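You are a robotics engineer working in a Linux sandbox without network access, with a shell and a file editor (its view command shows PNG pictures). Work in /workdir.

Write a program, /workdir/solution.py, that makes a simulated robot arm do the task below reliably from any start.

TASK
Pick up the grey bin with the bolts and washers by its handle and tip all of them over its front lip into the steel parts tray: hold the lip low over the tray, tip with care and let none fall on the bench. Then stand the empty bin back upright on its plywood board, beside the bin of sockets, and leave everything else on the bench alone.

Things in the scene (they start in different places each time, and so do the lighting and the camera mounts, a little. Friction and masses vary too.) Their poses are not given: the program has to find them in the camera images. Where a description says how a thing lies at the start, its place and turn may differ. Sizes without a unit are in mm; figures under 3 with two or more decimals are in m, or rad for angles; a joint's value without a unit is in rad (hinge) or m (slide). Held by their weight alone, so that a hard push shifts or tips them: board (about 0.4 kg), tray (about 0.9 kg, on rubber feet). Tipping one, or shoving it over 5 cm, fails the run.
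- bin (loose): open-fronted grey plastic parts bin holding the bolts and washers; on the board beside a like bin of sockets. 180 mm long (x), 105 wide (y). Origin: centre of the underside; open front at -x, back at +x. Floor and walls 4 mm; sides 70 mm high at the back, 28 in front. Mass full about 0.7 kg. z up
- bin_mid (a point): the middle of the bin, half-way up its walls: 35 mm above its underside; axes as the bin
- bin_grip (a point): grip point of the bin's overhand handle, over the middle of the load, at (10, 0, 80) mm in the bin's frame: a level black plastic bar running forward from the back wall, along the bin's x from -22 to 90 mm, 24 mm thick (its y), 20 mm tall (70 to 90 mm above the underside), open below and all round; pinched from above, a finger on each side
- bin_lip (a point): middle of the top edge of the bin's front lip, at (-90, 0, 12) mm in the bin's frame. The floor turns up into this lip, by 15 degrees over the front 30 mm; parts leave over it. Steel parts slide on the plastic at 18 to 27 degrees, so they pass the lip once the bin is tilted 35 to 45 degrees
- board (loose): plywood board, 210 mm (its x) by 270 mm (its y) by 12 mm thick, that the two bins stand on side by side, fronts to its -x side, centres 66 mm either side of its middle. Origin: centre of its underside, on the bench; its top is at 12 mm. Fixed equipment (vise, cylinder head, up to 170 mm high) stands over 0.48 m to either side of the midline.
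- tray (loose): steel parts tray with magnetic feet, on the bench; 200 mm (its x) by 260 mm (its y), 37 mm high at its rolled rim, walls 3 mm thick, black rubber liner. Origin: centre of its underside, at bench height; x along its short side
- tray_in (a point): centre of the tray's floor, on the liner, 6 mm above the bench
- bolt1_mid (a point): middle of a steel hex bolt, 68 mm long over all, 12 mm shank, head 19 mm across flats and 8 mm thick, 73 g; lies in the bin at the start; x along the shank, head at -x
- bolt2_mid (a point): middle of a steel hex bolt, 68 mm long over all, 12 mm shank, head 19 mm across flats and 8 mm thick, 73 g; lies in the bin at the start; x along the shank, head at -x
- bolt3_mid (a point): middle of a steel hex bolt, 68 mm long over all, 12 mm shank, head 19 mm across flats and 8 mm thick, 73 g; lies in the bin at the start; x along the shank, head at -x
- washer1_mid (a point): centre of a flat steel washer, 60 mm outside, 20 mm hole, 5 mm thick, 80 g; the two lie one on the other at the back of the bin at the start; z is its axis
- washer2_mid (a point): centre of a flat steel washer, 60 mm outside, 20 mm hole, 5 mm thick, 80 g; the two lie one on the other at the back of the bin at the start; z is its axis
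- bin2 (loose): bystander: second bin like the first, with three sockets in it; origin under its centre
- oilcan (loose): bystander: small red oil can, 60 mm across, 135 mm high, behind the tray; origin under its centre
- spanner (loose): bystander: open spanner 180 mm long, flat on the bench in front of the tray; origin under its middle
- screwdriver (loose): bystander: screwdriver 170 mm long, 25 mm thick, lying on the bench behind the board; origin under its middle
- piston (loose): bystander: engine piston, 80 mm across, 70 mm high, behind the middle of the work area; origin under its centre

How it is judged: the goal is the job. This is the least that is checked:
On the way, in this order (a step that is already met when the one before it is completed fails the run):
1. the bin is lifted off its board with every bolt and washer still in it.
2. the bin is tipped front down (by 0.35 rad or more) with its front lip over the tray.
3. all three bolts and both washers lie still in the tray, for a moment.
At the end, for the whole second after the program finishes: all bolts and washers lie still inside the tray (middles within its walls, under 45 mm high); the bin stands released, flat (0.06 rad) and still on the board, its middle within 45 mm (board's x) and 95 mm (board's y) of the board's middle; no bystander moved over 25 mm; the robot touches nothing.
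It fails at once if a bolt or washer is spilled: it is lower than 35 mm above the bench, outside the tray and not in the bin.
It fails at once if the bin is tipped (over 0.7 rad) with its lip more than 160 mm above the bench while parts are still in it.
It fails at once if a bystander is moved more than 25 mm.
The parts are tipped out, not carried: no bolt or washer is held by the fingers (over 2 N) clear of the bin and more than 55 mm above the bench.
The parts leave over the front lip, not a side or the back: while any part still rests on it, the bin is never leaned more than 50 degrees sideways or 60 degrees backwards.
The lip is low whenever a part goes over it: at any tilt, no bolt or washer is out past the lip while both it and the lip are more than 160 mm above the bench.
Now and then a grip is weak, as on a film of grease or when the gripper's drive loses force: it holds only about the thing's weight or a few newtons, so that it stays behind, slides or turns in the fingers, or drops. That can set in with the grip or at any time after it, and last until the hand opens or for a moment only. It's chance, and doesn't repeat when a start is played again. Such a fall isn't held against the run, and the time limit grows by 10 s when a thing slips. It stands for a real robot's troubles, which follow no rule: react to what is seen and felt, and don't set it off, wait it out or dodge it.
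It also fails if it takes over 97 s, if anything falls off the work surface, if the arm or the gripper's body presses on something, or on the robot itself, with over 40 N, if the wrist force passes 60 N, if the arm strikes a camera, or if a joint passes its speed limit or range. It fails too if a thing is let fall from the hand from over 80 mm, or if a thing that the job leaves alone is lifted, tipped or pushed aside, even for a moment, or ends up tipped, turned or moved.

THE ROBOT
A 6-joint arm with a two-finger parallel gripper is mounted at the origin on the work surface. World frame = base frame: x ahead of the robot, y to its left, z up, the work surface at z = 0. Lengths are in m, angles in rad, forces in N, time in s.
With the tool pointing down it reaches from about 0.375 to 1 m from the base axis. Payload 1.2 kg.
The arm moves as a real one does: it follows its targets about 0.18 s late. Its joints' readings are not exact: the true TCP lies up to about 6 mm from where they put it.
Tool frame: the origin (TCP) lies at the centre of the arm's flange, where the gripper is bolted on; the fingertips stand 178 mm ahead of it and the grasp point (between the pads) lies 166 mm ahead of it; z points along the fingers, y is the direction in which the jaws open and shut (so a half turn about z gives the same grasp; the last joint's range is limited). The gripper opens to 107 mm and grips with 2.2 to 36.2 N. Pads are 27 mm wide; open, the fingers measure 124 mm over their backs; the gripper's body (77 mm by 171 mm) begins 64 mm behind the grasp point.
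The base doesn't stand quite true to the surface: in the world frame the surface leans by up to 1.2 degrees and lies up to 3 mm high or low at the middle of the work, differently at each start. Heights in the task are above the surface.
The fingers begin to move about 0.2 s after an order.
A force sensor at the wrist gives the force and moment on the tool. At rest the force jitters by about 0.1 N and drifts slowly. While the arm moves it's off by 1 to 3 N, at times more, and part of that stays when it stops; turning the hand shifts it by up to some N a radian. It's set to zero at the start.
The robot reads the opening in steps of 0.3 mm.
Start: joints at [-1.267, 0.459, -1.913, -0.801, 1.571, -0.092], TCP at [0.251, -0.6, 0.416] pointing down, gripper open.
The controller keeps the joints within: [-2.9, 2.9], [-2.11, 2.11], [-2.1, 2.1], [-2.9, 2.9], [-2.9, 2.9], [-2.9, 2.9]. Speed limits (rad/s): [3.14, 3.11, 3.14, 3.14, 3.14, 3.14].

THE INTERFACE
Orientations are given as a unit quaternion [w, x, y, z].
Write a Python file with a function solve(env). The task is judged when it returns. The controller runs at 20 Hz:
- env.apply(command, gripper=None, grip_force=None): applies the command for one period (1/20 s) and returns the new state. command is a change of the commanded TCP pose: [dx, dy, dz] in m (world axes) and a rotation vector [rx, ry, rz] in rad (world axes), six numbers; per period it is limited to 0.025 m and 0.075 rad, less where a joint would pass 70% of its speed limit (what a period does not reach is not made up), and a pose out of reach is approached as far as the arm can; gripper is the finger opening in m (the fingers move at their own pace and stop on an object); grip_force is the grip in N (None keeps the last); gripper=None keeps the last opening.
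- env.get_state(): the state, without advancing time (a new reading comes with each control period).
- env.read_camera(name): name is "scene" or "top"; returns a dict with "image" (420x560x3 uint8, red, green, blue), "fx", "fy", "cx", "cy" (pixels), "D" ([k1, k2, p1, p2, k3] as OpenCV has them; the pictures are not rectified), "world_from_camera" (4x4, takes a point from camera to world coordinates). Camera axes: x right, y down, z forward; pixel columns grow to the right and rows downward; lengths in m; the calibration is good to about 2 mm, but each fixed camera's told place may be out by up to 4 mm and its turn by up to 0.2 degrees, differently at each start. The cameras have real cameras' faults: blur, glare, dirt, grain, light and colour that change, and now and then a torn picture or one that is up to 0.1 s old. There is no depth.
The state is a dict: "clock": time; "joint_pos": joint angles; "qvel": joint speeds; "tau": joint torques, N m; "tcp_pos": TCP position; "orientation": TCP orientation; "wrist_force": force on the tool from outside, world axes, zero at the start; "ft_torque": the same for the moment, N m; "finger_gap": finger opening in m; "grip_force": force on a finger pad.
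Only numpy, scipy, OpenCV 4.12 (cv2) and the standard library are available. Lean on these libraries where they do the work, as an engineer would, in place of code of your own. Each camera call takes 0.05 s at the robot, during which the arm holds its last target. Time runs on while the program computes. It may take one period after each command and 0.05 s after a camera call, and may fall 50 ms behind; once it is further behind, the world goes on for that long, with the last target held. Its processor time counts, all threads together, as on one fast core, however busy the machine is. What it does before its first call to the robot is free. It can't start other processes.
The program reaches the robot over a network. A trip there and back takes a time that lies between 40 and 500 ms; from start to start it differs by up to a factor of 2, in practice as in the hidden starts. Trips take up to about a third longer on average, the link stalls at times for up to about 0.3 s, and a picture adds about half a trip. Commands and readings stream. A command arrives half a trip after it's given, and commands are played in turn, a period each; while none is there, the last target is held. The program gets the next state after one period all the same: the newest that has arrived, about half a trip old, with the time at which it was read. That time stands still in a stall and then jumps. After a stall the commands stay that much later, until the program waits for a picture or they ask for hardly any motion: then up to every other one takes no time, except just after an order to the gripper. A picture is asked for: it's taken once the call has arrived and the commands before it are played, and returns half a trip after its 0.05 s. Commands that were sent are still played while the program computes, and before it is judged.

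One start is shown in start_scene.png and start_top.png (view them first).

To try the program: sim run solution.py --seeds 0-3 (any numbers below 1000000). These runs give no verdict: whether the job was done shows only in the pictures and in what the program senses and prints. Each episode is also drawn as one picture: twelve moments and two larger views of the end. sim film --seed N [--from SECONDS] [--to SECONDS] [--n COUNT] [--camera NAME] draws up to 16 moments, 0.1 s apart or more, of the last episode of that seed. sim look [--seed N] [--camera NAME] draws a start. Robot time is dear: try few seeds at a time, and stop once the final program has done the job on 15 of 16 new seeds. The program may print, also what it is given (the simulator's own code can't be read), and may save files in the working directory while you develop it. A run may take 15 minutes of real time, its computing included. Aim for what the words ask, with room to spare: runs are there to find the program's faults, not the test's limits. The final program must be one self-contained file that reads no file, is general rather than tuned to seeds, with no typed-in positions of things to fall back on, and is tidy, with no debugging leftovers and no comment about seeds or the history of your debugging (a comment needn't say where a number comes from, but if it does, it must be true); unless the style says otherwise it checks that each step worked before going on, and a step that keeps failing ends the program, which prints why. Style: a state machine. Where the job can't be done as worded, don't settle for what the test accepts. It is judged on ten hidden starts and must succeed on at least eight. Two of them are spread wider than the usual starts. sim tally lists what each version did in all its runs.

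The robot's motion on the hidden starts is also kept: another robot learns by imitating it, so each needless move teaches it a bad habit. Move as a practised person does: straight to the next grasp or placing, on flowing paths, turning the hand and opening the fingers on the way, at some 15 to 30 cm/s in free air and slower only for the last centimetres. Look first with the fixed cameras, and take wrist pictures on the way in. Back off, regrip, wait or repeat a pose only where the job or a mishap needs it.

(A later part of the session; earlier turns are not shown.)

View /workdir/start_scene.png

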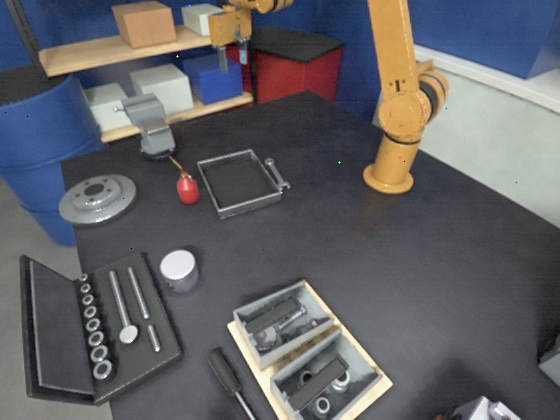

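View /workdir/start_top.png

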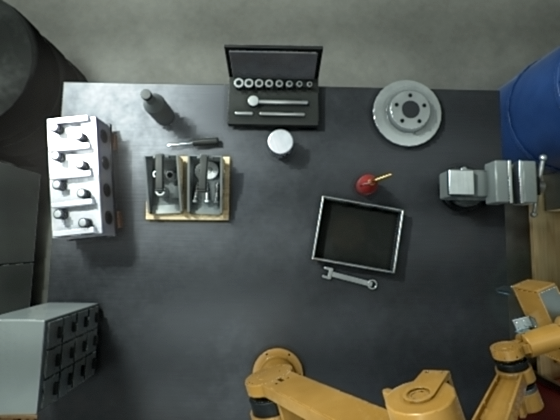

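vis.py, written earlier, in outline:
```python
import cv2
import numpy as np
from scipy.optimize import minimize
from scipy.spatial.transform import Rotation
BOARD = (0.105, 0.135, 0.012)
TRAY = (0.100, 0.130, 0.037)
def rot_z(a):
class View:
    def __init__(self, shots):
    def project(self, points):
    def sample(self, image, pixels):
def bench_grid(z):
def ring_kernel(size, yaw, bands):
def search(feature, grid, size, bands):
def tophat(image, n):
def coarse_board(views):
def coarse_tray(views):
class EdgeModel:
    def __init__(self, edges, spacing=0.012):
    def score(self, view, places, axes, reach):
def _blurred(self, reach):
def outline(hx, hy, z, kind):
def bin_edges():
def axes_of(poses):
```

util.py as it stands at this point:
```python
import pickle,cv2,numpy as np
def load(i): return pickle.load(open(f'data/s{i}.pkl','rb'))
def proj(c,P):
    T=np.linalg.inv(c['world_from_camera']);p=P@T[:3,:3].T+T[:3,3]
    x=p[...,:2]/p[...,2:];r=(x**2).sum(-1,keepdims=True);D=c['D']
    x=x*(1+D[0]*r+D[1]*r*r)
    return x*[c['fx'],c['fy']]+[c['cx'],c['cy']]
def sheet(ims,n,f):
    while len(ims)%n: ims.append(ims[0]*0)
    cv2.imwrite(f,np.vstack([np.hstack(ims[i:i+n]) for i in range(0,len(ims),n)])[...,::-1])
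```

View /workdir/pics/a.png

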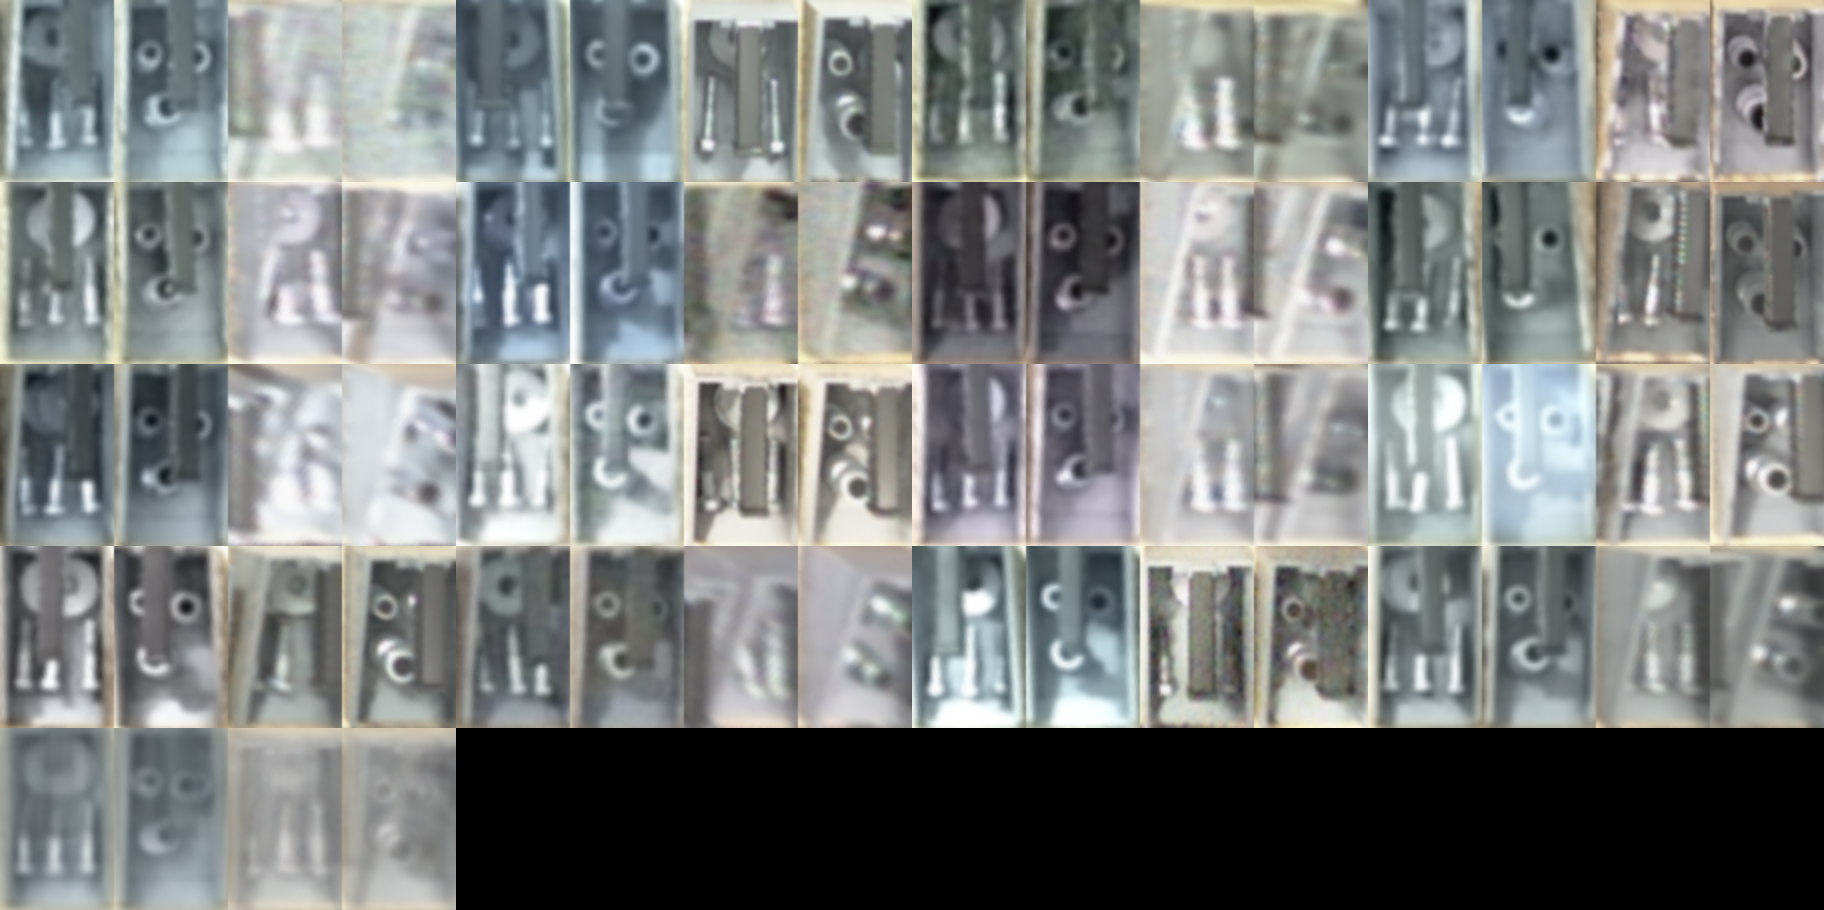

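```bash
cd /workdir; python3 - <<'E'
import numpy as np,cv2
r=np.load('data/rect.npy')
x=np.arange(.09,-.0901,-.002);y=np.arange(.056,-.0561,-.002)
for row in r:
    o=[]
    for im in row:
        g=np.log(im.mean(2)+25).astype(np.float32)
        t=cv2.morphologyEx(g[:,abs(y)<.047],cv2.MORPH_TOPHAT,np.ones((1,11),np.uint8),borderType=cv2.BORDER_REPLICATE)
        o.append(t[(x>-.056)&(x<-.032)].mean())
    print(np.round(o,3),round(o[0]/o[1],1),round(o[2]/o[3],1))
E
```

```text
[0.129 0.022 0.038 0.015] 5.8 2.6
[0.096 0.028 0.12  0.038] 3.4 3.1
[0.142 0.038 0.091 0.037] 3.7 2.4
[0.156 0.033 0.06  0.047] 4.7 1.3
[0.123 0.02  0.046 0.023] 6.1 2.0
[0.17  0.04  0.049 0.015] 4.2 3.4
[0.198 0.037 0.099 0.024] 5.4 4.2
[0.254 0.038 0.112 0.045] 6.7 2.5
[0.214 0.036 0.018 0.037] 6.0 0.5
[0.148 0.02  0.164 0.127] 7.4 1.3
[0.195 0.03  0.076 0.035] 6.6 2.2
[0.147 0.009 0.12  0.029] 15.8 4.1
[0.213 0.02  0.057 0.093] 10.8 0.6
[0.221 0.049 0.065 0.032] 4.6 2.0
[0.122 0.042 0.143 0.094] 2.9 1.5
[0.158 0.042 0.092 0.024] 3.8 3.9
```

```bash
cd /workdir; cat > t4.py <<'E'
import numpy as np
from vis import rot_z
def rot_y(a):
    c,s=np.cos(a),np.sin(a);return np.array([[c,0,s],[0,1,0],[-s,0,c]])
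M=np.array([[0,-1,0],[0,0,-1],[1,0,0.]])
def ik(p,O):
    w=p-.04019*O[:,2];r=np.hypot(*w[:2]);q1=np.arctan2(w[1],w[0])-np.arcsin(.05996/r)
    R1=rot_z(q1);z=R1.T@O[:,2];w=R1.T@w;q5=-np.arccos(-z[1]);ph=np.arctan2(z[2],-z[0])%(2*np.pi)
    x,h=w[0]-.15379*np.sin(ph),w[2]-.15379*np.cos(ph)-.26358
    q3=-np.arccos(np.clip((x*x+h*h-.5184**2-.37915**2)/(2*.5184*.37915),-1,1))
    q2=np.arctan2(x,h)-np.arctan2(.37915*np.sin(-q3),.5184+.37915*np.cos(q3))
    E=(R1@rot_y(ph)@rot_z(q5)).T@O@M.T
    return np.array([q1,q2,q3,ph-q2+q3,q5,-np.arctan2(E[0,2],E[0,0])])
def hand(p,yaw,tilt,al):
    lip=np.array([-.09,0,.012]);R=rot_z(yaw)@rot_y(-tilt);g=p+rot_z(yaw)@lip+R@(np.array([.01,0,.076])-lip)
    O=R@rot_y(al)@np.diag([-1,1,-1.]);return g-.166*O[:,2],O
if __name__=='__main__':
  np.set_printoptions(precision=2,suppress=True,linewidth=150)
  for al in (0,-.25,-.45):
    print('alpha',al)
    for x,y in((.45,.08),(.55,.25),(.6,.36),(.64,.42)):
        print(' pick',x,y,ik(*hand(np.array([x,y,.012]),0,0,al)),ik(*hand(np.array([x,y,.125]),0,0,al)))
    for x,y in((.38,.1),(.41,-.13),(.5,.2),(.6,.3),(.6,-.3)):
      for d in(0,.4):
        yaw=-np.sign(y)*(np.pi/2-d);p=np.array([x,y,.04])+rot_z(yaw)@[.09,0,0]
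        print(' pour',x,y,d,ik(*hand(p,yaw,.2,al)),ik(*hand(p,yaw,1.0,al)))
E
python3 t4.py
```

```text
alpha 0
 pick 0.45 0.08 [ 0.04  0.86 -1.65  2.2  -1.57  0.04] [ 0.04  0.7  -1.6   2.41 -1.57  0.04]
 pick 0.55 0.25 [ 0.32  1.07 -1.12  2.53 -1.57  0.32] [ 0.32  0.95 -1.06  2.71 -1.57  0.32]
 pick 0.6 0.36 [ 0.45  1.29 -0.59  2.84 -1.57  0.45] [ 0.45  1.2  -0.49  3.02 -1.57  0.45]
 pick 0.64 0.42 [ 0.5   1.54 -0.    3.17 -1.57  0.5 ] [ 0.5   1.42 -0.    3.3  -1.57  0.5 ]
 pour 0.38 0.1 0 [-0.01  0.7  -1.89  2.12 -1.37  1.56] [ 0.5   1.01 -1.73  2.61 -0.74  2.36]
 pour 0.38 0.1 0.4 [-0.    0.7  -1.83  2.1  -1.39  1.16] [ 0.55  0.88 -1.85  2.21 -0.59  1.84]
 pour 0.41 -0.13 0 [-0.35  0.76 -1.79  2.23 -1.76 -1.93] [-0.75  1.07 -1.65  2.82 -2.23 -2.62]
 pour 0.41 -0.13 0.4 [-0.34  0.76 -1.73  2.21 -1.77 -1.51] [-0.84  0.99 -1.78  2.53 -2.44 -2.28]
 pour 0.5 0.2 0 [ 0.19  0.88 -1.45  2.42 -1.37  1.76] [ 0.55  1.18 -1.2   3.01 -0.77  2.41]
 pour 0.5 0.2 0.4 [ 0.19  0.89 -1.39  2.39 -1.38  1.35] [ 0.59  1.06 -1.35  2.59 -0.6   1.91]
 pour 0.6 0.3 0 [ 0.31  1.11 -0.93  2.74 -1.38  1.89] [ 0.59  1.5  -0.38  3.54 -0.8   2.46]
 pour 0.6 0.3 0.4 [ 0.31  1.13 -0.83  2.73 -1.37  1.48] [ 0.63  1.32 -0.69  3.04 -0.61  1.97]
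 pour 0.6 -0.3 0 [-0.49  1.11 -0.93  2.77 -1.75 -2.07] [-0.75  1.48 -0.48  3.57 -2.24 -2.61]
 pour 0.6 -0.3 0.4 [-0.49  1.14 -0.83  2.76 -1.77 -1.66] [-0.8   1.32 -0.76  3.17 -2.46 -2.23]
alpha -0.25
 pick 0.45 0.08 [ 0.05  0.75 -1.81  1.9  -1.56  0.05] [ 0.05  0.58 -1.74  2.14 -1.56  0.05]
 pick 0.55 0.25 [ 0.35  0.95 -1.31  2.21 -1.49  0.34] [ 0.35  0.82 -1.24  2.41 -1.49  0.34]
 pick 0.6 0.36 [ 0.48  1.13 -0.88  2.48 -1.46  0.47] [ 0.48  1.03 -0.79  2.67 -1.46  0.47]
 pick 0.64 0.42 [ 0.53  1.34 -0.39  2.77 -1.45  0.52] [ 0.53  1.32 -0.13  3.04 -1.45  0.52]
 pour 0.38 0.1 0 [ 0.12  0.76 -1.87  2.14 -1.12  1.7 ] [ 0.54  1.15 -1.76  2.8  -0.62  2.65]
 pour 0.38 0.1 0.4 [ 0.11  0.7  -1.87  2.01 -1.14  1.26] [ 0.6   1.04 -1.85  2.36 -0.38  2.14]
 pour 0.41 -0.13 0 [-0.46  0.83 -1.77  2.32 -1.97 -2.07] [-0.79  1.18 -1.68  2.99 -2.31 -2.84]
 pour 0.41 -0.13 0.4 [-0.46  0.79 -1.76  2.19 -2.02 -1.63] [-0.88  1.13 -1.82  2.71 -2.57 -2.6 ]
 pour 0.5 0.2 0 [ 0.28  0.95 -1.41  2.49 -1.14  1.88] [ 0.58  1.28 -1.25  3.21 -0.65  2.69]
 pour 0.5 0.2 0.4 [ 0.28  0.9  -1.4   2.35 -1.12  1.43] [ 0.63  1.18 -1.36  2.77 -0.39  2.2 ]
 pour 0.6 0.3 0 [ 0.38  1.19 -0.84  2.87 -1.16  1.99] [ 0.61  1.54 -0.52  3.7  -0.68  2.72]
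 pour 0.6 0.3 0.4 [ 0.38  1.16 -0.82  2.72 -1.12  1.55] [ 0.66  1.41 -0.74  3.22 -0.41  2.27]
 pour 0.6 -0.3 0 [-0.56  1.19 -0.85  2.92 -1.95 -2.18] [-0.77  1.51 -0.6   3.72 -2.32 -2.83]
 pour 0.6 -0.3 0.4 [-0.56  1.17 -0.83  2.79 -2.01 -1.75] [-0.83  1.39 -0.86  3.35 -2.61 -2.53]
alpha -0.45
 pick 0.45 0.08 [ 0.05  0.67 -1.95  1.64 -1.55  0.05] [ 0.05  0.49 -1.86  1.91 -1.55  0.05]
 pick 0.55 0.25 [ 0.38  0.87 -1.47  1.96 -1.41  0.34] [ 0.38  0.73 -1.39  2.17 -1.41  0.34]
 pick 0.6 0.36 [ 0.51  1.04 -1.07  2.2  -1.36  0.47] [ 0.51  0.93 -0.99  2.4  -1.36  0.47]
 pick 0.64 0.42 [ 0.56  1.19 -0.71  2.42 -1.34  0.51] [ 0.56  1.11 -0.59  2.62 -1.34  0.51]
 pour 0.38 0.1 0 [ 0.2   0.83 -1.85  2.19 -0.94  1.82] [ 0.55  1.26 -1.82  2.98 -0.56  2.95]
 pour 0.38 0.1 0.4 [ 0.2   0.73 -1.88  1.95 -0.94  1.33] [ 0.62  1.22 -1.92  2.63 -0.25  2.65]
 pour 0.41 -0.13 0 [-0.53  0.91 -1.75  2.41 -2.12 -2.2 ] [-0.8   1.27 -1.72  3.12 -2.34 -3.02]
 pour 0.41 -0.13 0.4 [-0.54  0.84 -1.77  2.2  -2.21 -1.75] [-0.9   1.25 -1.89  2.89 -2.63 -2.92]
 pour 0.5 0.2 0 [ 0.34  1.01 -1.37  2.57 -0.96  1.99] [ 0.59  1.34 -1.34  3.39 -0.6   2.96]
 pour 0.5 0.2 0.4 [ 0.34  0.94 -1.41  2.33 -0.92  1.5 ] [ 0.64  1.28 -1.47  3.05 -0.27  2.69]
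 pour 0.6 0.3 0 [ 0.43  1.26 -0.77  2.99 -0.99  2.09] [ 0.62  1.53 -0.72  3.83 -0.63  2.98]
 pour 0.6 0.3 0.4 [ 0.43  1.19 -0.81  2.73 -0.92  1.61] [ 0.67  1.44 -0.94  3.47 -0.29  2.73]
 pour 0.6 -0.3 0 [-0.6   1.27 -0.8   3.05 -2.09 -2.28] [-0.78  1.52 -0.75  3.84 -2.36 -3.02]
 pour 0.6 -0.3 0.4 [-0.61  1.21 -0.83  2.83 -2.2  -1.83] [-0.84  1.42 -1.03  3.55 -2.69 -2.89]
```

```bash
cd /workdir; cat > t5.py <<'E'
from util import *;from vis import *
ims=[]
for i in range(16):
    d=load(i);V=[View(d[n][:2]) for n in('top','scene')]
    tr=fit(TRAY_MODEL,V,np.r_[coarse_tray(V)[0][1],0,0],[.006,.006,0,.04,0,0])[0]
    b=coarse_board(V)[0][1]
    g=bench_grid(.05);f=1
    for v in V:
        c=v.sample(v.rgb,v.project(g))+25
        f=f*np.clip(np.log(c[...,0]/c[...,1:].max(-1))-np.abs(np.log(c[...,1]/c[...,2]))*.7,0,None)
    f=cv2.GaussianBlur(np.sqrt(f),(0,0),3);k=np.unravel_index(f.argmax(),f.shape)
    print(i,f.max().round(2),(rot_z(-tr[3])@(g[k]-tr[:3])).round(3),g[k].round(2),'board-tray',(b[:2]-tr[:2]).round(2))
    if i in(0,2,4,6,8,13,15,10):ims.append(cv2.resize(cv2.getRectSubPix(d['scene'][0]['image'],(110,110),tuple(V[1].project(g[k]))),None,fx=3,fy=3,interpolation=cv2.INTER_CUBIC))
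sheet(ims,4,'pics/a.png')
E
python3 t5.py
```

View /workdir/pics/a.png

```text
0 0.34 [0.163 0.033 0.05 ] [0.72 0.26 0.05] board-tray [-0.06 -0.52]
1 0.38 [0.159 0.009 0.05 ] [ 0.59 -0.18  0.05] board-tray [0.1  0.47]
2 0.42 [0.157 0.03  0.05 ] [0.7  0.27 0.05] board-tray [-0.05 -0.51]
3 0.41 [0.156 0.018 0.05 ] [ 0.57 -0.14  0.05] board-tray [0.14 0.41]
4 0.38 [0.163 0.002 0.05 ] [0.66 0.28 0.05] board-tray [ 0.   -0.44]
5 0.23 [ 0.169 -0.021  0.05 ] [0.61 0.11 0.05] board-tray [ 0.16 -0.34]
6 0.47 [0.155 0.029 0.05 ] [0.75 0.27 0.05] board-tray [-0.06 -0.4 ]
7 0.49 [0.153 0.027 0.05 ] [ 0.59 -0.14  0.05] board-tray [0.09 0.49]
8 0.42 [0.165 0.03  0.05 ] [0.67 0.18 0.05] board-tray [ 0.   -0.44]
9 0.4 [ 0.161 -0.011  0.05 ] [ 0.74 -0.25  0.05] board-tray [-0.04  0.57]
10 0.4 [ 0.16  -0.002  0.05 ] [0.6  0.18 0.05] board-tray [ 0.07 -0.38]
11 0.35 [ 0.152 -0.015  0.05 ] [ 0.62 -0.25  0.05] board-tray [0.07 0.37]
12 0.51 [ 0.16  -0.004  0.05 ] [ 0.68 -0.23  0.05] board-tray [-0.02  0.38]
13 0.31 [ 0.17  -0.007  0.05 ] [0.61 0.3  0.05] board-tray [ 0.04 -0.59]
14 0.43 [0.154 0.007 0.05 ] [ 0.72 -0.21  0.05] board-tray [-0.02  0.49]
15 0.39 [0.156 0.003 0.05 ] [0.69 0.26 0.05] board-tray [ 0.03 -0.46]
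```

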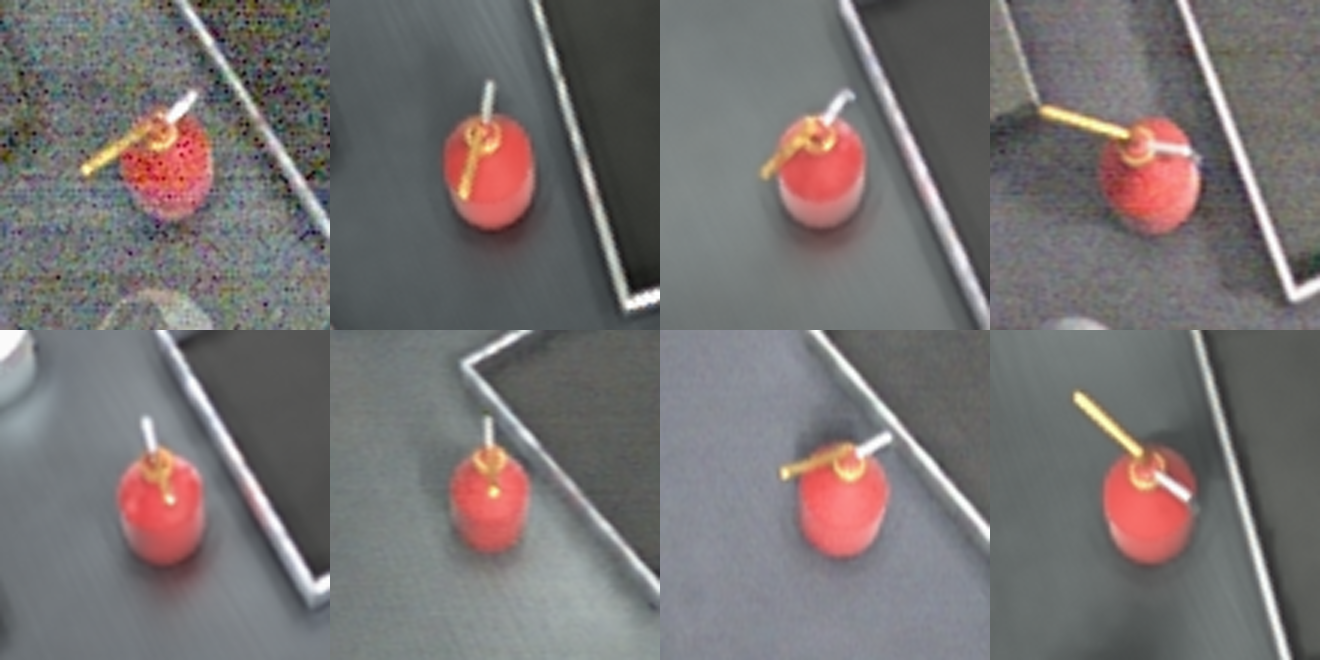

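```bash
cd /workdir; cat > p_head.py <<'E'
"""Tip the bolts and washers from their bin into the parts tray and put the bin back.

The two fixed cameras locate the board, the bins, the tray and the oil can.  A planner picks a
grasp angle and a pouring direction that the arm can reach, and a state machine (class Job) plays
the moves while it watches the fingers and the wrist sensor.

A "pose" is [x, y, z, yaw, tilt]: a thing stands level at (x, y, z), turned by yaw.  A bin is
then tipped front down by tilt about its lip, so that tipping leaves the lip where it is.
"""
import cv2
import numpy as np
from scipy.spatial.transform import Rotation

cv2.setNumThreads(1)

PERIOD = 0.05
UP = np.array([0.0, 0.0, 1.0])

# Things on the bench: half length, half width, height.
BOARD = (0.105, 0.135, 0.012)
TRAY = (0.100, 0.130, 0.037)
BIN = (0.090, 0.0525, 0.090)
BIN_OFFSET = 0.066                      # each bin's centre from the middle of the board
LIP = np.array([-0.090, 0.0, 0.012])
GRIP = np.array([0.010, 0.0, 0.076])    # a little below the bar's axis, for a deep pinch
HANDLE_WIDTH = 0.024
CAN_RADIUS, CAN_HEIGHT = 0.060, 0.135   # the radius takes in the spout
EQUIPMENT_Y, EQUIPMENT_HEIGHT = 0.48, 0.17

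# The arm.  Link lengths were fitted to its joint and TCP readings.
SHOULDER_HEIGHT, SIDE_OFFSET = 0.26358, 0.05996
UPPER_ARM, FOREARM, WRIST_LINK, FLANGE = 0.51840, 0.37915, 0.15379, 0.04019
TOOL_AXES = np.array([[0.0, -1, 0], [0, 0, -1], [1, 0, 0]])
GRASP_DEPTH = 0.166
JOINT_LOW = np.array([-2.7, -1.9, -2.0, -2.7, -2.7, -2.75])     # limits less a margin,
JOINT_HIGH = np.array([2.7, 1.9, -0.45, 2.75, -0.35, 2.75])     # for the folded wrist


# ---------------------------------------------------------------------------------- geometry

def rot(axis, angle):
    """Rotation matrices about "y" or "z", for an angle or an array of angles."""
    i, j = (2, 0) if axis == "y" else (0, 1)
    m = np.zeros(np.shape(angle) + (3, 3))
    m[..., 3 - i - j, 3 - i - j] = 1
    m[..., i, i] = m[..., j, j] = np.cos(angle)
    m[..., j, i], m[..., i, j] = np.sin(angle), -np.sin(angle)
    return m


def turned(axes, vector):
    return (axes @ np.asarray(vector)[..., None])[..., 0]


def frame(pose):
    """Origin and axes of a pose, or of an array of poses."""
    heading = rot("z", pose[..., 3])
    axes = heading @ rot("y", -pose[..., 4])
    return pose[..., :3] + turned(heading, LIP) - turned(axes, LIP), axes


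def shifted(pose, forward=0.0, left=0.0, up=0.0, tilt=0.0):
    """A pose moved along its own level axes and tipped further."""
    return pose + np.r_[turned(rot("z", pose[3]), [forward, left, up]), 0, tilt]


def to_local(pose, points):
    """Points in the level frame of a pose."""
    return turned(rot("z", -pose[..., 3]), points - pose[..., :3])


def wrap(angle):
    return (angle + np.pi) % (2 * np.pi) - np.pi


def hand_on(pose, lean):
    """TCP position and axes for holding a bin at pose, the hand leaning to the bin's front."""
    origin, axes = frame(pose)
    tool = axes @ rot("y", -np.asarray(lean)) @ np.diag([-1.0, 1.0, -1.0])
    return origin + turned(axes, GRIP) - GRASP_DEPTH * tool[..., 2], tool


def forward_kinematics(q):
    """TCP position and axes, and the places of the elbow and the wrist joint."""
    base = rot("z", q[..., 0])
    pitch = np.cumsum(q[..., 1:4] * [1, -1, 1], axis=-1)
    upper, fore, link = (base @ rot("y", pitch[..., k]) for k in range(3))
    tool = link @ rot("z", q[..., 4]) @ rot("y", -q[..., 5]) @ TOOL_AXES
    elbow = turned(base, [0, SIDE_OFFSET, SHOULDER_HEIGHT]) + UPPER_ARM * upper[..., 2]
    wrist = elbow + FOREARM * fore[..., 2]
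    return wrist + WRIST_LINK * link[..., 2] + FLANGE * tool[..., 2], tool, elbow, wrist


def folded_joints(tcp, tool):
    """Joint angles for a TCP pose with the wrist link folded back towards the base.

    With the link pointing outwards, as at the start, the elbow's limit keeps a hand near the
    bench over 0.6 m from the base, which is too far out for the bins and the tray.
    """
    centre = tcp - FLANGE * tool[..., 2]
    radius = np.hypot(centre[..., 0], centre[..., 1])
    q1 = np.arctan2(centre[..., 1], centre[..., 0]) - np.arcsin(SIDE_OFFSET / radius)
    back = rot("z", -q1)
    centre, pointing = turned(back, centre), turned(back, tool[..., 2])
    q5 = -np.arccos(np.clip(-pointing[..., 1], -1, 1))
    pitch = np.arctan2(pointing[..., 2], -pointing[..., 0]) % (2 * np.pi)
    out = centre[..., 0] - WRIST_LINK * np.sin(pitch)
    up = centre[..., 2] - WRIST_LINK * np.cos(pitch) - SHOULDER_HEIGHT
    cosine = (out ** 2 + up ** 2 - UPPER_ARM ** 2 - FOREARM ** 2) / (2 * UPPER_ARM * FOREARM)
    bend = np.arccos(np.clip(cosine, -1, 1))
    q2 = np.arctan2(out, up) - np.arctan2(FOREARM * np.sin(bend), UPPER_ARM + FOREARM * np.cos(bend))
    rest = rot("z", -q5) @ rot("y", -pitch) @ back @ tool @ TOOL_AXES.T
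    q6 = -np.arctan2(rest[..., 0, 2], rest[..., 0, 0])
    return np.stack([q1, q2, -bend, pitch - q2 - bend, q5, q6], axis=-1)


E
cat > p_vis.py <<'E'
# ------------------------------------------------------------------------------------ vision

class View:
    """The mean of a few pictures from one camera, with the camera's model."""

    def __init__(self, shots):
        shot = shots[-1]
        self.focal = np.array([shot["fx"], shot["fy"]])
        self.centre = np.array([shot["cx"], shot["cy"]])
        self.distortion = shot["D"][:2]
        self.axes = shot["world_from_camera"][:3, :3]
        self.place = shot["world_from_camera"][:3, 3].copy()
        rgb = np.mean([s["image"] for s in shots], axis=0, dtype=np.float32)
        rgb = cv2.GaussianBlur(rgb, (0, 0), 0.6) + 25
        self.colour = np.log(rgb)
        self.grey = np.log(rgb.mean(axis=2))
        self.smoothed = {}

    def project(self, points):
        p = (points - self.place) @ self.axes
        xy = p[..., :2] / p[..., 2:]
        r2 = xy[..., :1] ** 2 + xy[..., 1:] ** 2
        k1, k2 = self.distortion
        return xy * (1 + r2 * (k1 + r2 * k2)) * self.focal + self.centre

    def grey_at_scale(self, scale):
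        if scale not in self.smoothed:
            self.smoothed[scale] = cv2.GaussianBlur(self.grey, (0, 0), max(0.3, (scale - 1) / 2))
        return self.smoothed[scale]

    def rectified(self, image, points):
        return sample(image, self.project(points))


def sample(image, pixels):
    return cv2.remap(image, pixels.astype(np.float32), None, cv2.INTER_LINEAR,
                     borderMode=cv2.BORDER_REPLICATE)


def top_hat(image, rows, columns):
    return cv2.morphologyEx(image, cv2.MORPH_TOPHAT, np.ones((rows, columns), np.uint8))


def grid(xs, ys, z):
    x, y = np.meshgrid(xs, ys, indexing="ij")
    return np.dstack([x, y, np.full_like(x, z)])


class EdgeModel:
    """Points along a thing's edges, and how well the pictures show those edges at a pose.

    An edge is (start, end, side, kind) in mm.  A "step" is brighter towards side, a "line" is
    a thin bright rim, and "any" is a change of brightness either way.
    """

    def __init__(self, edges, spacing):
        rows = []
        for start, end, side, kind in edges:
            start, run = np.array(start) / 1000, np.subtract(end, start) / 1000
            length = np.linalg.norm(run)
            n = max(3, round(length / spacing))
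            rows += [(start + (k + 0.5) / n * run, run / length, side, kind) for k in range(n)]
        self.points, self.along, self.side, self.kind = (np.array(c) for c in zip(*rows))

    def score(self, view, poses, scale):
        origin, axes = frame(poses)
        axes = axes.transpose(0, 2, 1)
        points = self.points @ axes + origin[:, None]
        pixels = view.project(points)
        along = view.project(points + 0.002 * self.along @ axes) - pixels
        side = view.project(points + 0.002 * self.side @ axes) - pixels
        normal = along[..., ::-1] * [-1, 1] / np.linalg.norm(along, axis=-1, keepdims=True)
        normal *= np.where((side * normal).sum(-1, keepdims=True) < 0, -scale, scale)
        image = view.grey_at_scale(scale)
        a, b, c = (sample(image, pixels + k * normal) for k in (1, 0, -1))
        response = np.select([self.kind == "line", self.kind == "step"],
                             [1.5 * (b - (a + c) / 2), a - c], 0.6 * abs(a - c))
        return np.tanh(response / 0.35).mean(axis=1)

    def fit(self, views, guess, spread, scales=(3, 2, 2, 1.5, 1.5, 1.5), count=100):
        """Cross-entropy search around a guess.  Returns the pose and its score."""
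        rng = np.random.default_rng(0)
        mean, sigma = guess, np.array(spread)
        for scale in scales:
            poses = mean + sigma * rng.standard_normal((count, 5))
            score = np.mean([self.score(v, poses, scale) for v in views], axis=0)
            prior = 0.01 * (((poses - guess) / np.maximum(spread, 1e-9)) ** 2).sum(axis=1)
            best = np.argsort(prior - score)[:count // 10]
            mean, sigma = poses[best].mean(axis=0), 0.7 * poses[best].std(axis=0) + 0.3 * sigma
        return mean, score[best].mean()


def outline(x, y, z, kind):
    return [edge for s in (-1, 1) for edge in (((s * x, -y, z), (s * x, y, z), (-s, 0, 0), kind),
                                               ((-x, s * y, z), (x, s * y, z), (0, -s, 0), kind))]


TRAY_MODEL = EdgeModel(outline(99, 129, 35, "line"), 0.015)
BOARD_MODEL = EdgeModel(outline(105, 135, 9, "step"), 0.015)
BIN_MODEL = EdgeModel(
    [((88, -50, 70), (88, 50, 70), (1, 0, 0), "line"),
     ((-90, -48, 12), (-90, 48, 12), (1, 0, 0), "any"),
     ((-22, -12, 90), (-22, 12, 90), (-1, 0, 0), "step")]
    + [((88, s * 50.5, 70), (-90, s * 50.5, 28), (0, s, 0), "line") for s in (-1, 1)]
    + [((-22, s * 12, 90), (85, s * 12, 90), (0, s, 0), "step") for s in (-1, 1)], 0.010)

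CELL = 0.005


def bench_grid(z):
    """The part of the bench that is searched, as points at height z."""
    return grid(np.arange(0.15, 0.95, CELL), np.arange(-0.65, 0.65, CELL), z)


def find_rectangle(feature, size, bands):
    """Best pose of a rectangle in a bench map.  A band is (from, to, weight) outside its edge."""
    span = np.arange(-38, 39) * CELL
    patch, places = grid(span, span, 0.0), bench_grid(0.0)
    best_score, best_pose = -np.inf, None
    for yaw in np.radians(np.arange(-48, 49, 4)):
        outside = (abs(patch @ rot("z", yaw))[..., :2] - size[:2]).max(axis=-1)
        masks = [((outside > low) & (outside <= high), weight) for low, high, weight in bands]
        kernel = sum(weight * mask / mask.sum() for mask, weight in masks)
        score = cv2.filter2D(feature, -1, kernel.astype(np.float32), borderType=cv2.BORDER_CONSTANT)
        at = np.unravel_index(score.argmax(), score.shape)
        if score[at] > best_score:
            best_score, best_pose = score[at], np.r_[places[at], yaw, 0]
    return best_pose


def triangulate(model, views, guess):
    """Fit a thing on the bench in each view, then find the height at which the views agree."""
    fits = [model.fit([view], guess, [0.006, 0.006, 0, 0.04, 0]) for view in views]
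    rows, seen = [[0, 0, 0.7]], [0.0]       # the first row holds the height near the nominal bench
    for view, (pose, score), trust in zip(views, fits, (1.0, 0.7)):
        slope = (pose[:2] - view.place[:2]) / view.place[2]
        weight = trust * max(score, 0.05) / 0.8
        rows += list(weight * np.c_[np.eye(2), slope])
        seen += list(weight * pose[:2])
    place = np.linalg.lstsq(np.array(rows), np.array(seen), rcond=None)[0]
    scores = np.array([max(score, 0.05) for _, score in fits])
    yaw = np.average([pose[3] for pose, _ in fits], weights=scores ** 2)
    return np.r_[place, yaw, 0], scores.mean()


def find_tray(views):
    """The tray is a thin bright rim round a plain floor."""
    points = bench_grid(TRAY[2])
    rims = sum(np.tanh(top_hat(v.rectified(v.grey, points), 5, 5) / 0.4) for v in views)
    guess = find_rectangle(rims, TRAY, [(-0.008, 0.003, 1), (0.008, 0.025, -0.4), (-1, -0.02, -1)])
    return triangulate(TRAY_MODEL, views, guess)


def find_board(views, tray):
    """The board is a bright yellowish border round the bins."""
    points = bench_grid(BOARD[2])
    wood = 0
    for view in views:
        red, green, blue = cv2.split(view.rectified(view.colour, points))
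        yellow = cv2.GaussianBlur((red + green) / 2 - blue, (0, 0), 0.8)
        bright = np.tanh(top_hat(view.rectified(view.grey, points), 11, 11) / 0.3)
        wood = wood + bright * (0.25 + np.tanh(top_hat(yellow, 11, 11) / 0.15))
    wood[(abs(to_local(tray, points))[..., :2] < np.add(TRAY[:2], 0.01)).all(axis=-1)] = 0
    guess = find_rectangle(wood, BOARD, [(-0.014, 0, 1), (0.006, 0.025, -1), (-1, -0.014, 0.3)])
    return triangulate(BOARD_MODEL, views, guess)


def find_can(views):
    """The oil can is the reddest spot on which both views agree."""
    points = bench_grid(0.05)
    redness = 1
    for view in views:
        red, green, blue = cv2.split(view.rectified(view.colour, points))
        redness = redness * np.clip(red - np.maximum(green, blue) - 0.7 * abs(green - blue), 0, None)
    redness = cv2.GaussianBlur(np.sqrt(redness), (0, 0), 3)
    return points[np.unravel_index(redness.argmax(), redness.shape)], redness.max()


def bolt_streaks(views, pose):
    """Strength of the bright lengthwise streaks that bolts make in the front of a bin."""
    origin, axes = frame(pose)
    points = grid(np.arange(-0.054, -0.033, 0.002), np.arange(-0.046, 0.047, 0.002), 0.014)
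    top, scene = (top_hat(v.rectified(v.grey, points @ axes.T + origin), 1, 11).mean() for v in views)
    return top + 0.2 * scene


class Layout:
    """Where things stand at the start.  doubt says what is unclear, or is None."""

    def __init__(self, views):
        self.camera = views[1].place
        self.tray, tray_score = find_tray(views)
        self.board, board_score = find_board(views, self.tray)
        self.can, can_score = find_can(views)
        bins = []
        for side in (-1, 1):
            guess = shifted(self.board, left=side * BIN_OFFSET, up=BOARD[2])
            pose, _ = BIN_MODEL.fit(views, guess, [0.004, 0.004, 0, 0.03, 0])
            bins.append((bolt_streaks(views, pose), pose))
        (faint, self.other_bin), (strong, self.bin) = sorted(bins, key=lambda entry: entry[0])
        checks = {"the tray is not seen": tray_score > 0.35,
                  "the board is not seen": board_score > 0.25,
                  "the oil can is not seen": can_score > 0.06,
                  "the bolts cannot be told from the sockets": strong > 1.4 * faint}
        self.doubt = next((text for text, passed in checks.items() if not passed), None)
        self.dbg=np.round([tray_score,board_score,can_score,strong/faint],2)


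E
cat > p_plan.py <<'E'
# ---------------------------------------------------------------------------------- planning

POUR_HEIGHT = 0.050     # of the lip above the bench while the parts slide out
EARLY_TILT = 0.42       # the lip is down by this tilt, before any part can pass it
FULL_TILT = 0.96
DRAW_BACK = 0.020       # the lip draws back while tipping, to spread the parts
CLEAR_RISE = 0.030      # and rises at the end, to free a bolt that leans on it


def pour_poses(over):
    """Early, full and raised pouring poses, from the level pose with the lip at its lowest."""
    back = np.zeros_like(over)
    back[..., :3] = turned(rot("z", over[..., 3]), [DRAW_BACK, 0, 0])
    full = over + back + [0, 0, 0, 0, FULL_TILT]
    return over + [0, 0, 0, 0, EARLY_TILT], full, full + back / 2 + [0, 0, CLEAR_RISE, 0, 0]


def distance_to_bin(poses, point):
    """Level distance from a point to the footprint of a bin at each pose."""
    outside = abs(to_local(poses, point))[..., :2] - BIN[:2]
    return np.linalg.norm(np.maximum(outside, 0), axis=-1)


def carry_height(layout, start, end):
    """Lowest height of the bin's underside that clears what stands between two poses."""
    share = np.linspace(0, 1, 12).reshape((-1,) + (1,) * end.ndim)
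    way = start + share * (end - start)
    over_bin = np.any([distance_to_bin(way, shifted(layout.other_bin, forward=x)[:3]) < BIN[1] + 0.012
                       for x in (-0.05, 0.0, 0.05)], axis=(0, 1))
    over_can = (distance_to_bin(way, layout.can) < CAN_RADIUS).any(axis=0)
    tops = np.select([over_can, over_bin], [CAN_HEIGHT, BOARD[2] + BIN[2]], 0.070)
    return layout.board[2] + tops + 0.022


def strain(layout, poses, lean):
    """How far holding the bin at each pose goes into the arm's margins; 0 is comfortable."""
    q = folded_joints(*hand_on(poses, lean))
    tcp, _, elbow, wrist = forward_kinematics(q)
    total = (np.maximum(q - JOINT_HIGH, 0) + np.maximum(JOINT_LOW - q, 0)).sum(axis=-1)
    for point in (wrist, (elbow + wrist) / 2, elbow):
        total += 5 * np.maximum(0.20 - np.linalg.norm(point - layout.camera, axis=-1), 0)
    for point in (tcp, wrist):
        total += 5 * np.maximum(EQUIPMENT_HEIGHT + 0.07 - point[..., 2], 0)
    return total


def pour_candidates(layout):
    """Level poses with the lip well inside the tray, and a cost for each."""
    x, y, yaw = (a.ravel() for a in np.meshgrid(np.arange(-0.045, 0.046, 0.015),
                                                np.arange(-0.06, 0.061, 0.02),
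                                                np.radians(np.arange(-105, 106, 7.5))))
    back = np.c_[np.cos(yaw), np.sin(yaw)]
    across = back[:, ::-1] * [-1, 1] * (BIN[1] - 0.004)
    lip, walls = np.c_[x, y], np.subtract(TRAY[:2], 0.003)
    corners = np.array([lip + across, lip - across])
    drawn = corners + 1.5 * DRAW_BACK * back
    room = (walls - np.maximum(abs(corners), abs(drawn))).min(axis=(0, 2))
    run_out = ((walls + np.sign(back) * corners) / np.maximum(abs(back), 1e-6)).min(axis=(0, 2))
    cost = 25 * np.maximum(0.045 - room, 0) + 12 * np.maximum(0.125 - run_out, 0)

    centre = np.c_[lip - LIP[0] * back, np.full_like(x, POUR_HEIGHT - LIP[2])]
    poses = np.c_[layout.tray[:3] + centre @ rot("z", layout.tray[3]).T, yaw + layout.tray[3], 0 * x]
    cost += 60 * np.maximum(CAN_RADIUS + 0.01 - distance_to_bin(poses, layout.can), 0)
    rear = poses[:, :2] + turned(rot("z", poses[:, 3]), [BIN[0], 0, 0])[:, :2]
    cost += 60 * np.maximum(abs(rear[:, 1]) + BIN[1] - (EQUIPMENT_Y - 0.02), 0)
    keep = (room > 0.025) & (run_out > 0.075)
    return poses[keep], cost[keep]


def plan_pour(layout, start, leans=(0.0, 0.12, 0.24, 0.36, 0.48)):
    """Choose the hand's lean and the pouring pose.  Returns them and the plan's strain."""
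    overs, cost = pour_candidates(layout)
    height = carry_height(layout, start, overs)
    lifted, arrived = np.tile(start, (len(overs), 1)), overs.copy()
    lifted[:, 2] = arrived[:, 2] = height
    lifted[:, 4] = 0
    poses = np.array([np.broadcast_to(start, overs.shape), lifted, (lifted + arrived) / 2,
                      *pour_poses(overs)])
    cost = cost + 0.25 * abs(overs[:, 3] - start[3]) + 5 * height
    strains = np.array([strain(layout, poses, lean).max(axis=0) for lean in leans])
    total = cost + 12 * strains + 1.2 * np.abs(leans)[:, None]
    i, k = np.unravel_index(total.argmin(), total.shape)
    return leans[i], overs[k], strains[i, k]


E
cat p_head.py p_vis.py p_plan.py > sol0.py
cat > t6.py <<'E'
from util import *;from sol0 import *;import time
np.set_printoptions(precision=3,suppress=True,linewidth=170)
truth=[-1,1,1,-1,1,-1,1,-1,-1,1,1,-1,-1,-1,1,1]
for i in range(16):
    d=load(i);t=time.time();V=[View(d[n][:1]) for n in('top','scene')];L=Layout(V);t1=time.time()
    lean,over,st=plan_pour(L,L.bin)
    L2=Layout([View(d[n][1:2]) for n in('top','scene')])
    print(i,L.doubt,L.dbg,np.sign(to_local(L.board,L.bin[:3])[1])==truth[i],L.bin[:4],abs(L.bin-L2.bin)[:4],L.tray[:4],'|',lean,to_local(L.tray,shifted(over,-.09)[:3])[:2],round(np.degrees(over[3]-L.tray[3])),round(st,2),carry_height(L,L.bin,over).round(3),round(t1-t,2),round(time.time()-t1,2))
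E
python3 t6.py
```

```text
0 None [0.68 0.76 0.34 5.73] True [ 0.493 -0.375  0.012 -0.18 ] [0.001 0.001 0.    0.004] [0.558 0.21  0.003 0.114] | 0.0 [-0.   -0.04] -82 0.0 0.124 0.19 0.21
1 None [0.78 0.69 0.38 7.38] True [0.522 0.356 0.013 0.165] [0. 0. 0. 0.] [ 0.429 -0.18   0.001 -0.043] | 0.12 [-0.   -0.04] -98 0.0 0.125 0.19 0.21
2 None [0.86 0.83 0.42 3.33] True [ 0.499 -0.178  0.008 -0.177] [0.    0.    0.    0.001] [ 0.543  0.271  0.001 -0.221] | 0.0 [ 0.   -0.02] -38 0.0 0.088 0.19 0.21
3 None [0.82 0.75 0.4  5.99] True [0.544 0.207 0.012 0.029] [0.    0.    0.    0.001] [ 0.407 -0.133 -0.002 -0.169] | 0.0 [-0.    0.02] 68 0.0 0.092 0.2 0.22
4 None [0.72 0.81 0.39 6.37] True [ 0.512 -0.075  0.013 -0.18 ] [0.    0.    0.    0.001] [ 0.496  0.301  0.002 -0.164] | 0.0 [-0.   -0.02] -52 0.0 0.093 0.2 0.21
5 None [0.89 0.8  0.24 5.69] True [ 0.593 -0.295  0.009 -0.104] [0.    0.    0.    0.004] [0.44  0.115 0.001 0.069] | 0.12 [-0.   -0.04] -75 0.0 0.121 0.2 0.22
6 None [0.83 0.84 0.46 7.43] True [ 0.536 -0.079  0.01  -0.094] [0.    0.    0.    0.002] [ 0.586  0.254 -0.    -0.085] | 0.0 [ 0.   -0.02] -60 0.0 0.09 0.19 0.21
7 None [0.77 0.71 0.51 5.83] True [ 0.52   0.219  0.013 -0.135] [0.    0.    0.    0.001] [ 0.44  -0.198 -0.     0.158] | 0.0 [-0.   -0.02] -82 0.0 0.158 0.2 0.22
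8 None [0.84 0.79 0.42 5.9 ] True [ 0.509 -0.351  0.009  0.078] [0. 0. 0. 0.] [ 0.498  0.155 -0.001 -0.066] | 0.0 [0.   0.02] 82 0.0 0.121 0.2 0.21
9 None [0.85 0.59 0.44 4.2 ] True [0.535 0.355 0.013 0.073] [0.    0.    0.001 0.003] [ 0.577 -0.279  0.     0.208] | 0.12 [-0.    0.02] 38 0.0 0.125 0.2 0.21
10 None [0.8  0.76 0.39 6.61] True [ 0.52  -0.174  0.009 -0.145] [0. 0. 0. 0.] [0.443 0.15  0.001 0.169] | 0.0 [ 0.   -0.04] -82 0.0 0.089 0.19 0.21
11 None [ 0.73  0.74  0.34 12.48] True [ 0.529  0.041  0.011 -0.08 ] [0.    0.    0.    0.002] [ 0.462 -0.265 -0.001  0.191] | 0.0 [-0.  0.] -60 0.0 0.156 0.19 0.21
12 None [0.85 0.81 0.51 5.99] True [ 0.498  0.119  0.012 -0.156] [0.    0.    0.    0.002] [ 0.524 -0.193  0.001 -0.196] | 0.0 [ 0.   -0.02] -82 0.0 0.092 0.19 0.21
13 None [0.77 0.75 0.29 4.16] True [ 0.481 -0.368  0.012  0.201] [0.006 0.    0.    0.002] [0.43  0.294 0.004 0.049] | 0.0 [-0.   -0.04] -68 0.0 0.124 0.19 0.21
14 None [0.87 0.57 0.42 2.66] True [0.527 0.353 0.012 0.237] [0. 0. 0. 0.] [ 0.566 -0.201 -0.001 -0.145] | 0.12 [-0.   -0.02] -82 0.0 0.124 0.19 0.21
15 None [0.83 0.85 0.37 3.56] True [ 0.559 -0.108  0.009 -0.03 ] [0. 0. 0. 0.] [ 0.531  0.291  0.001 -0.213] | 0.0 [-0.   -0.02] -53 0.0 0.089 0.19 0.2
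```

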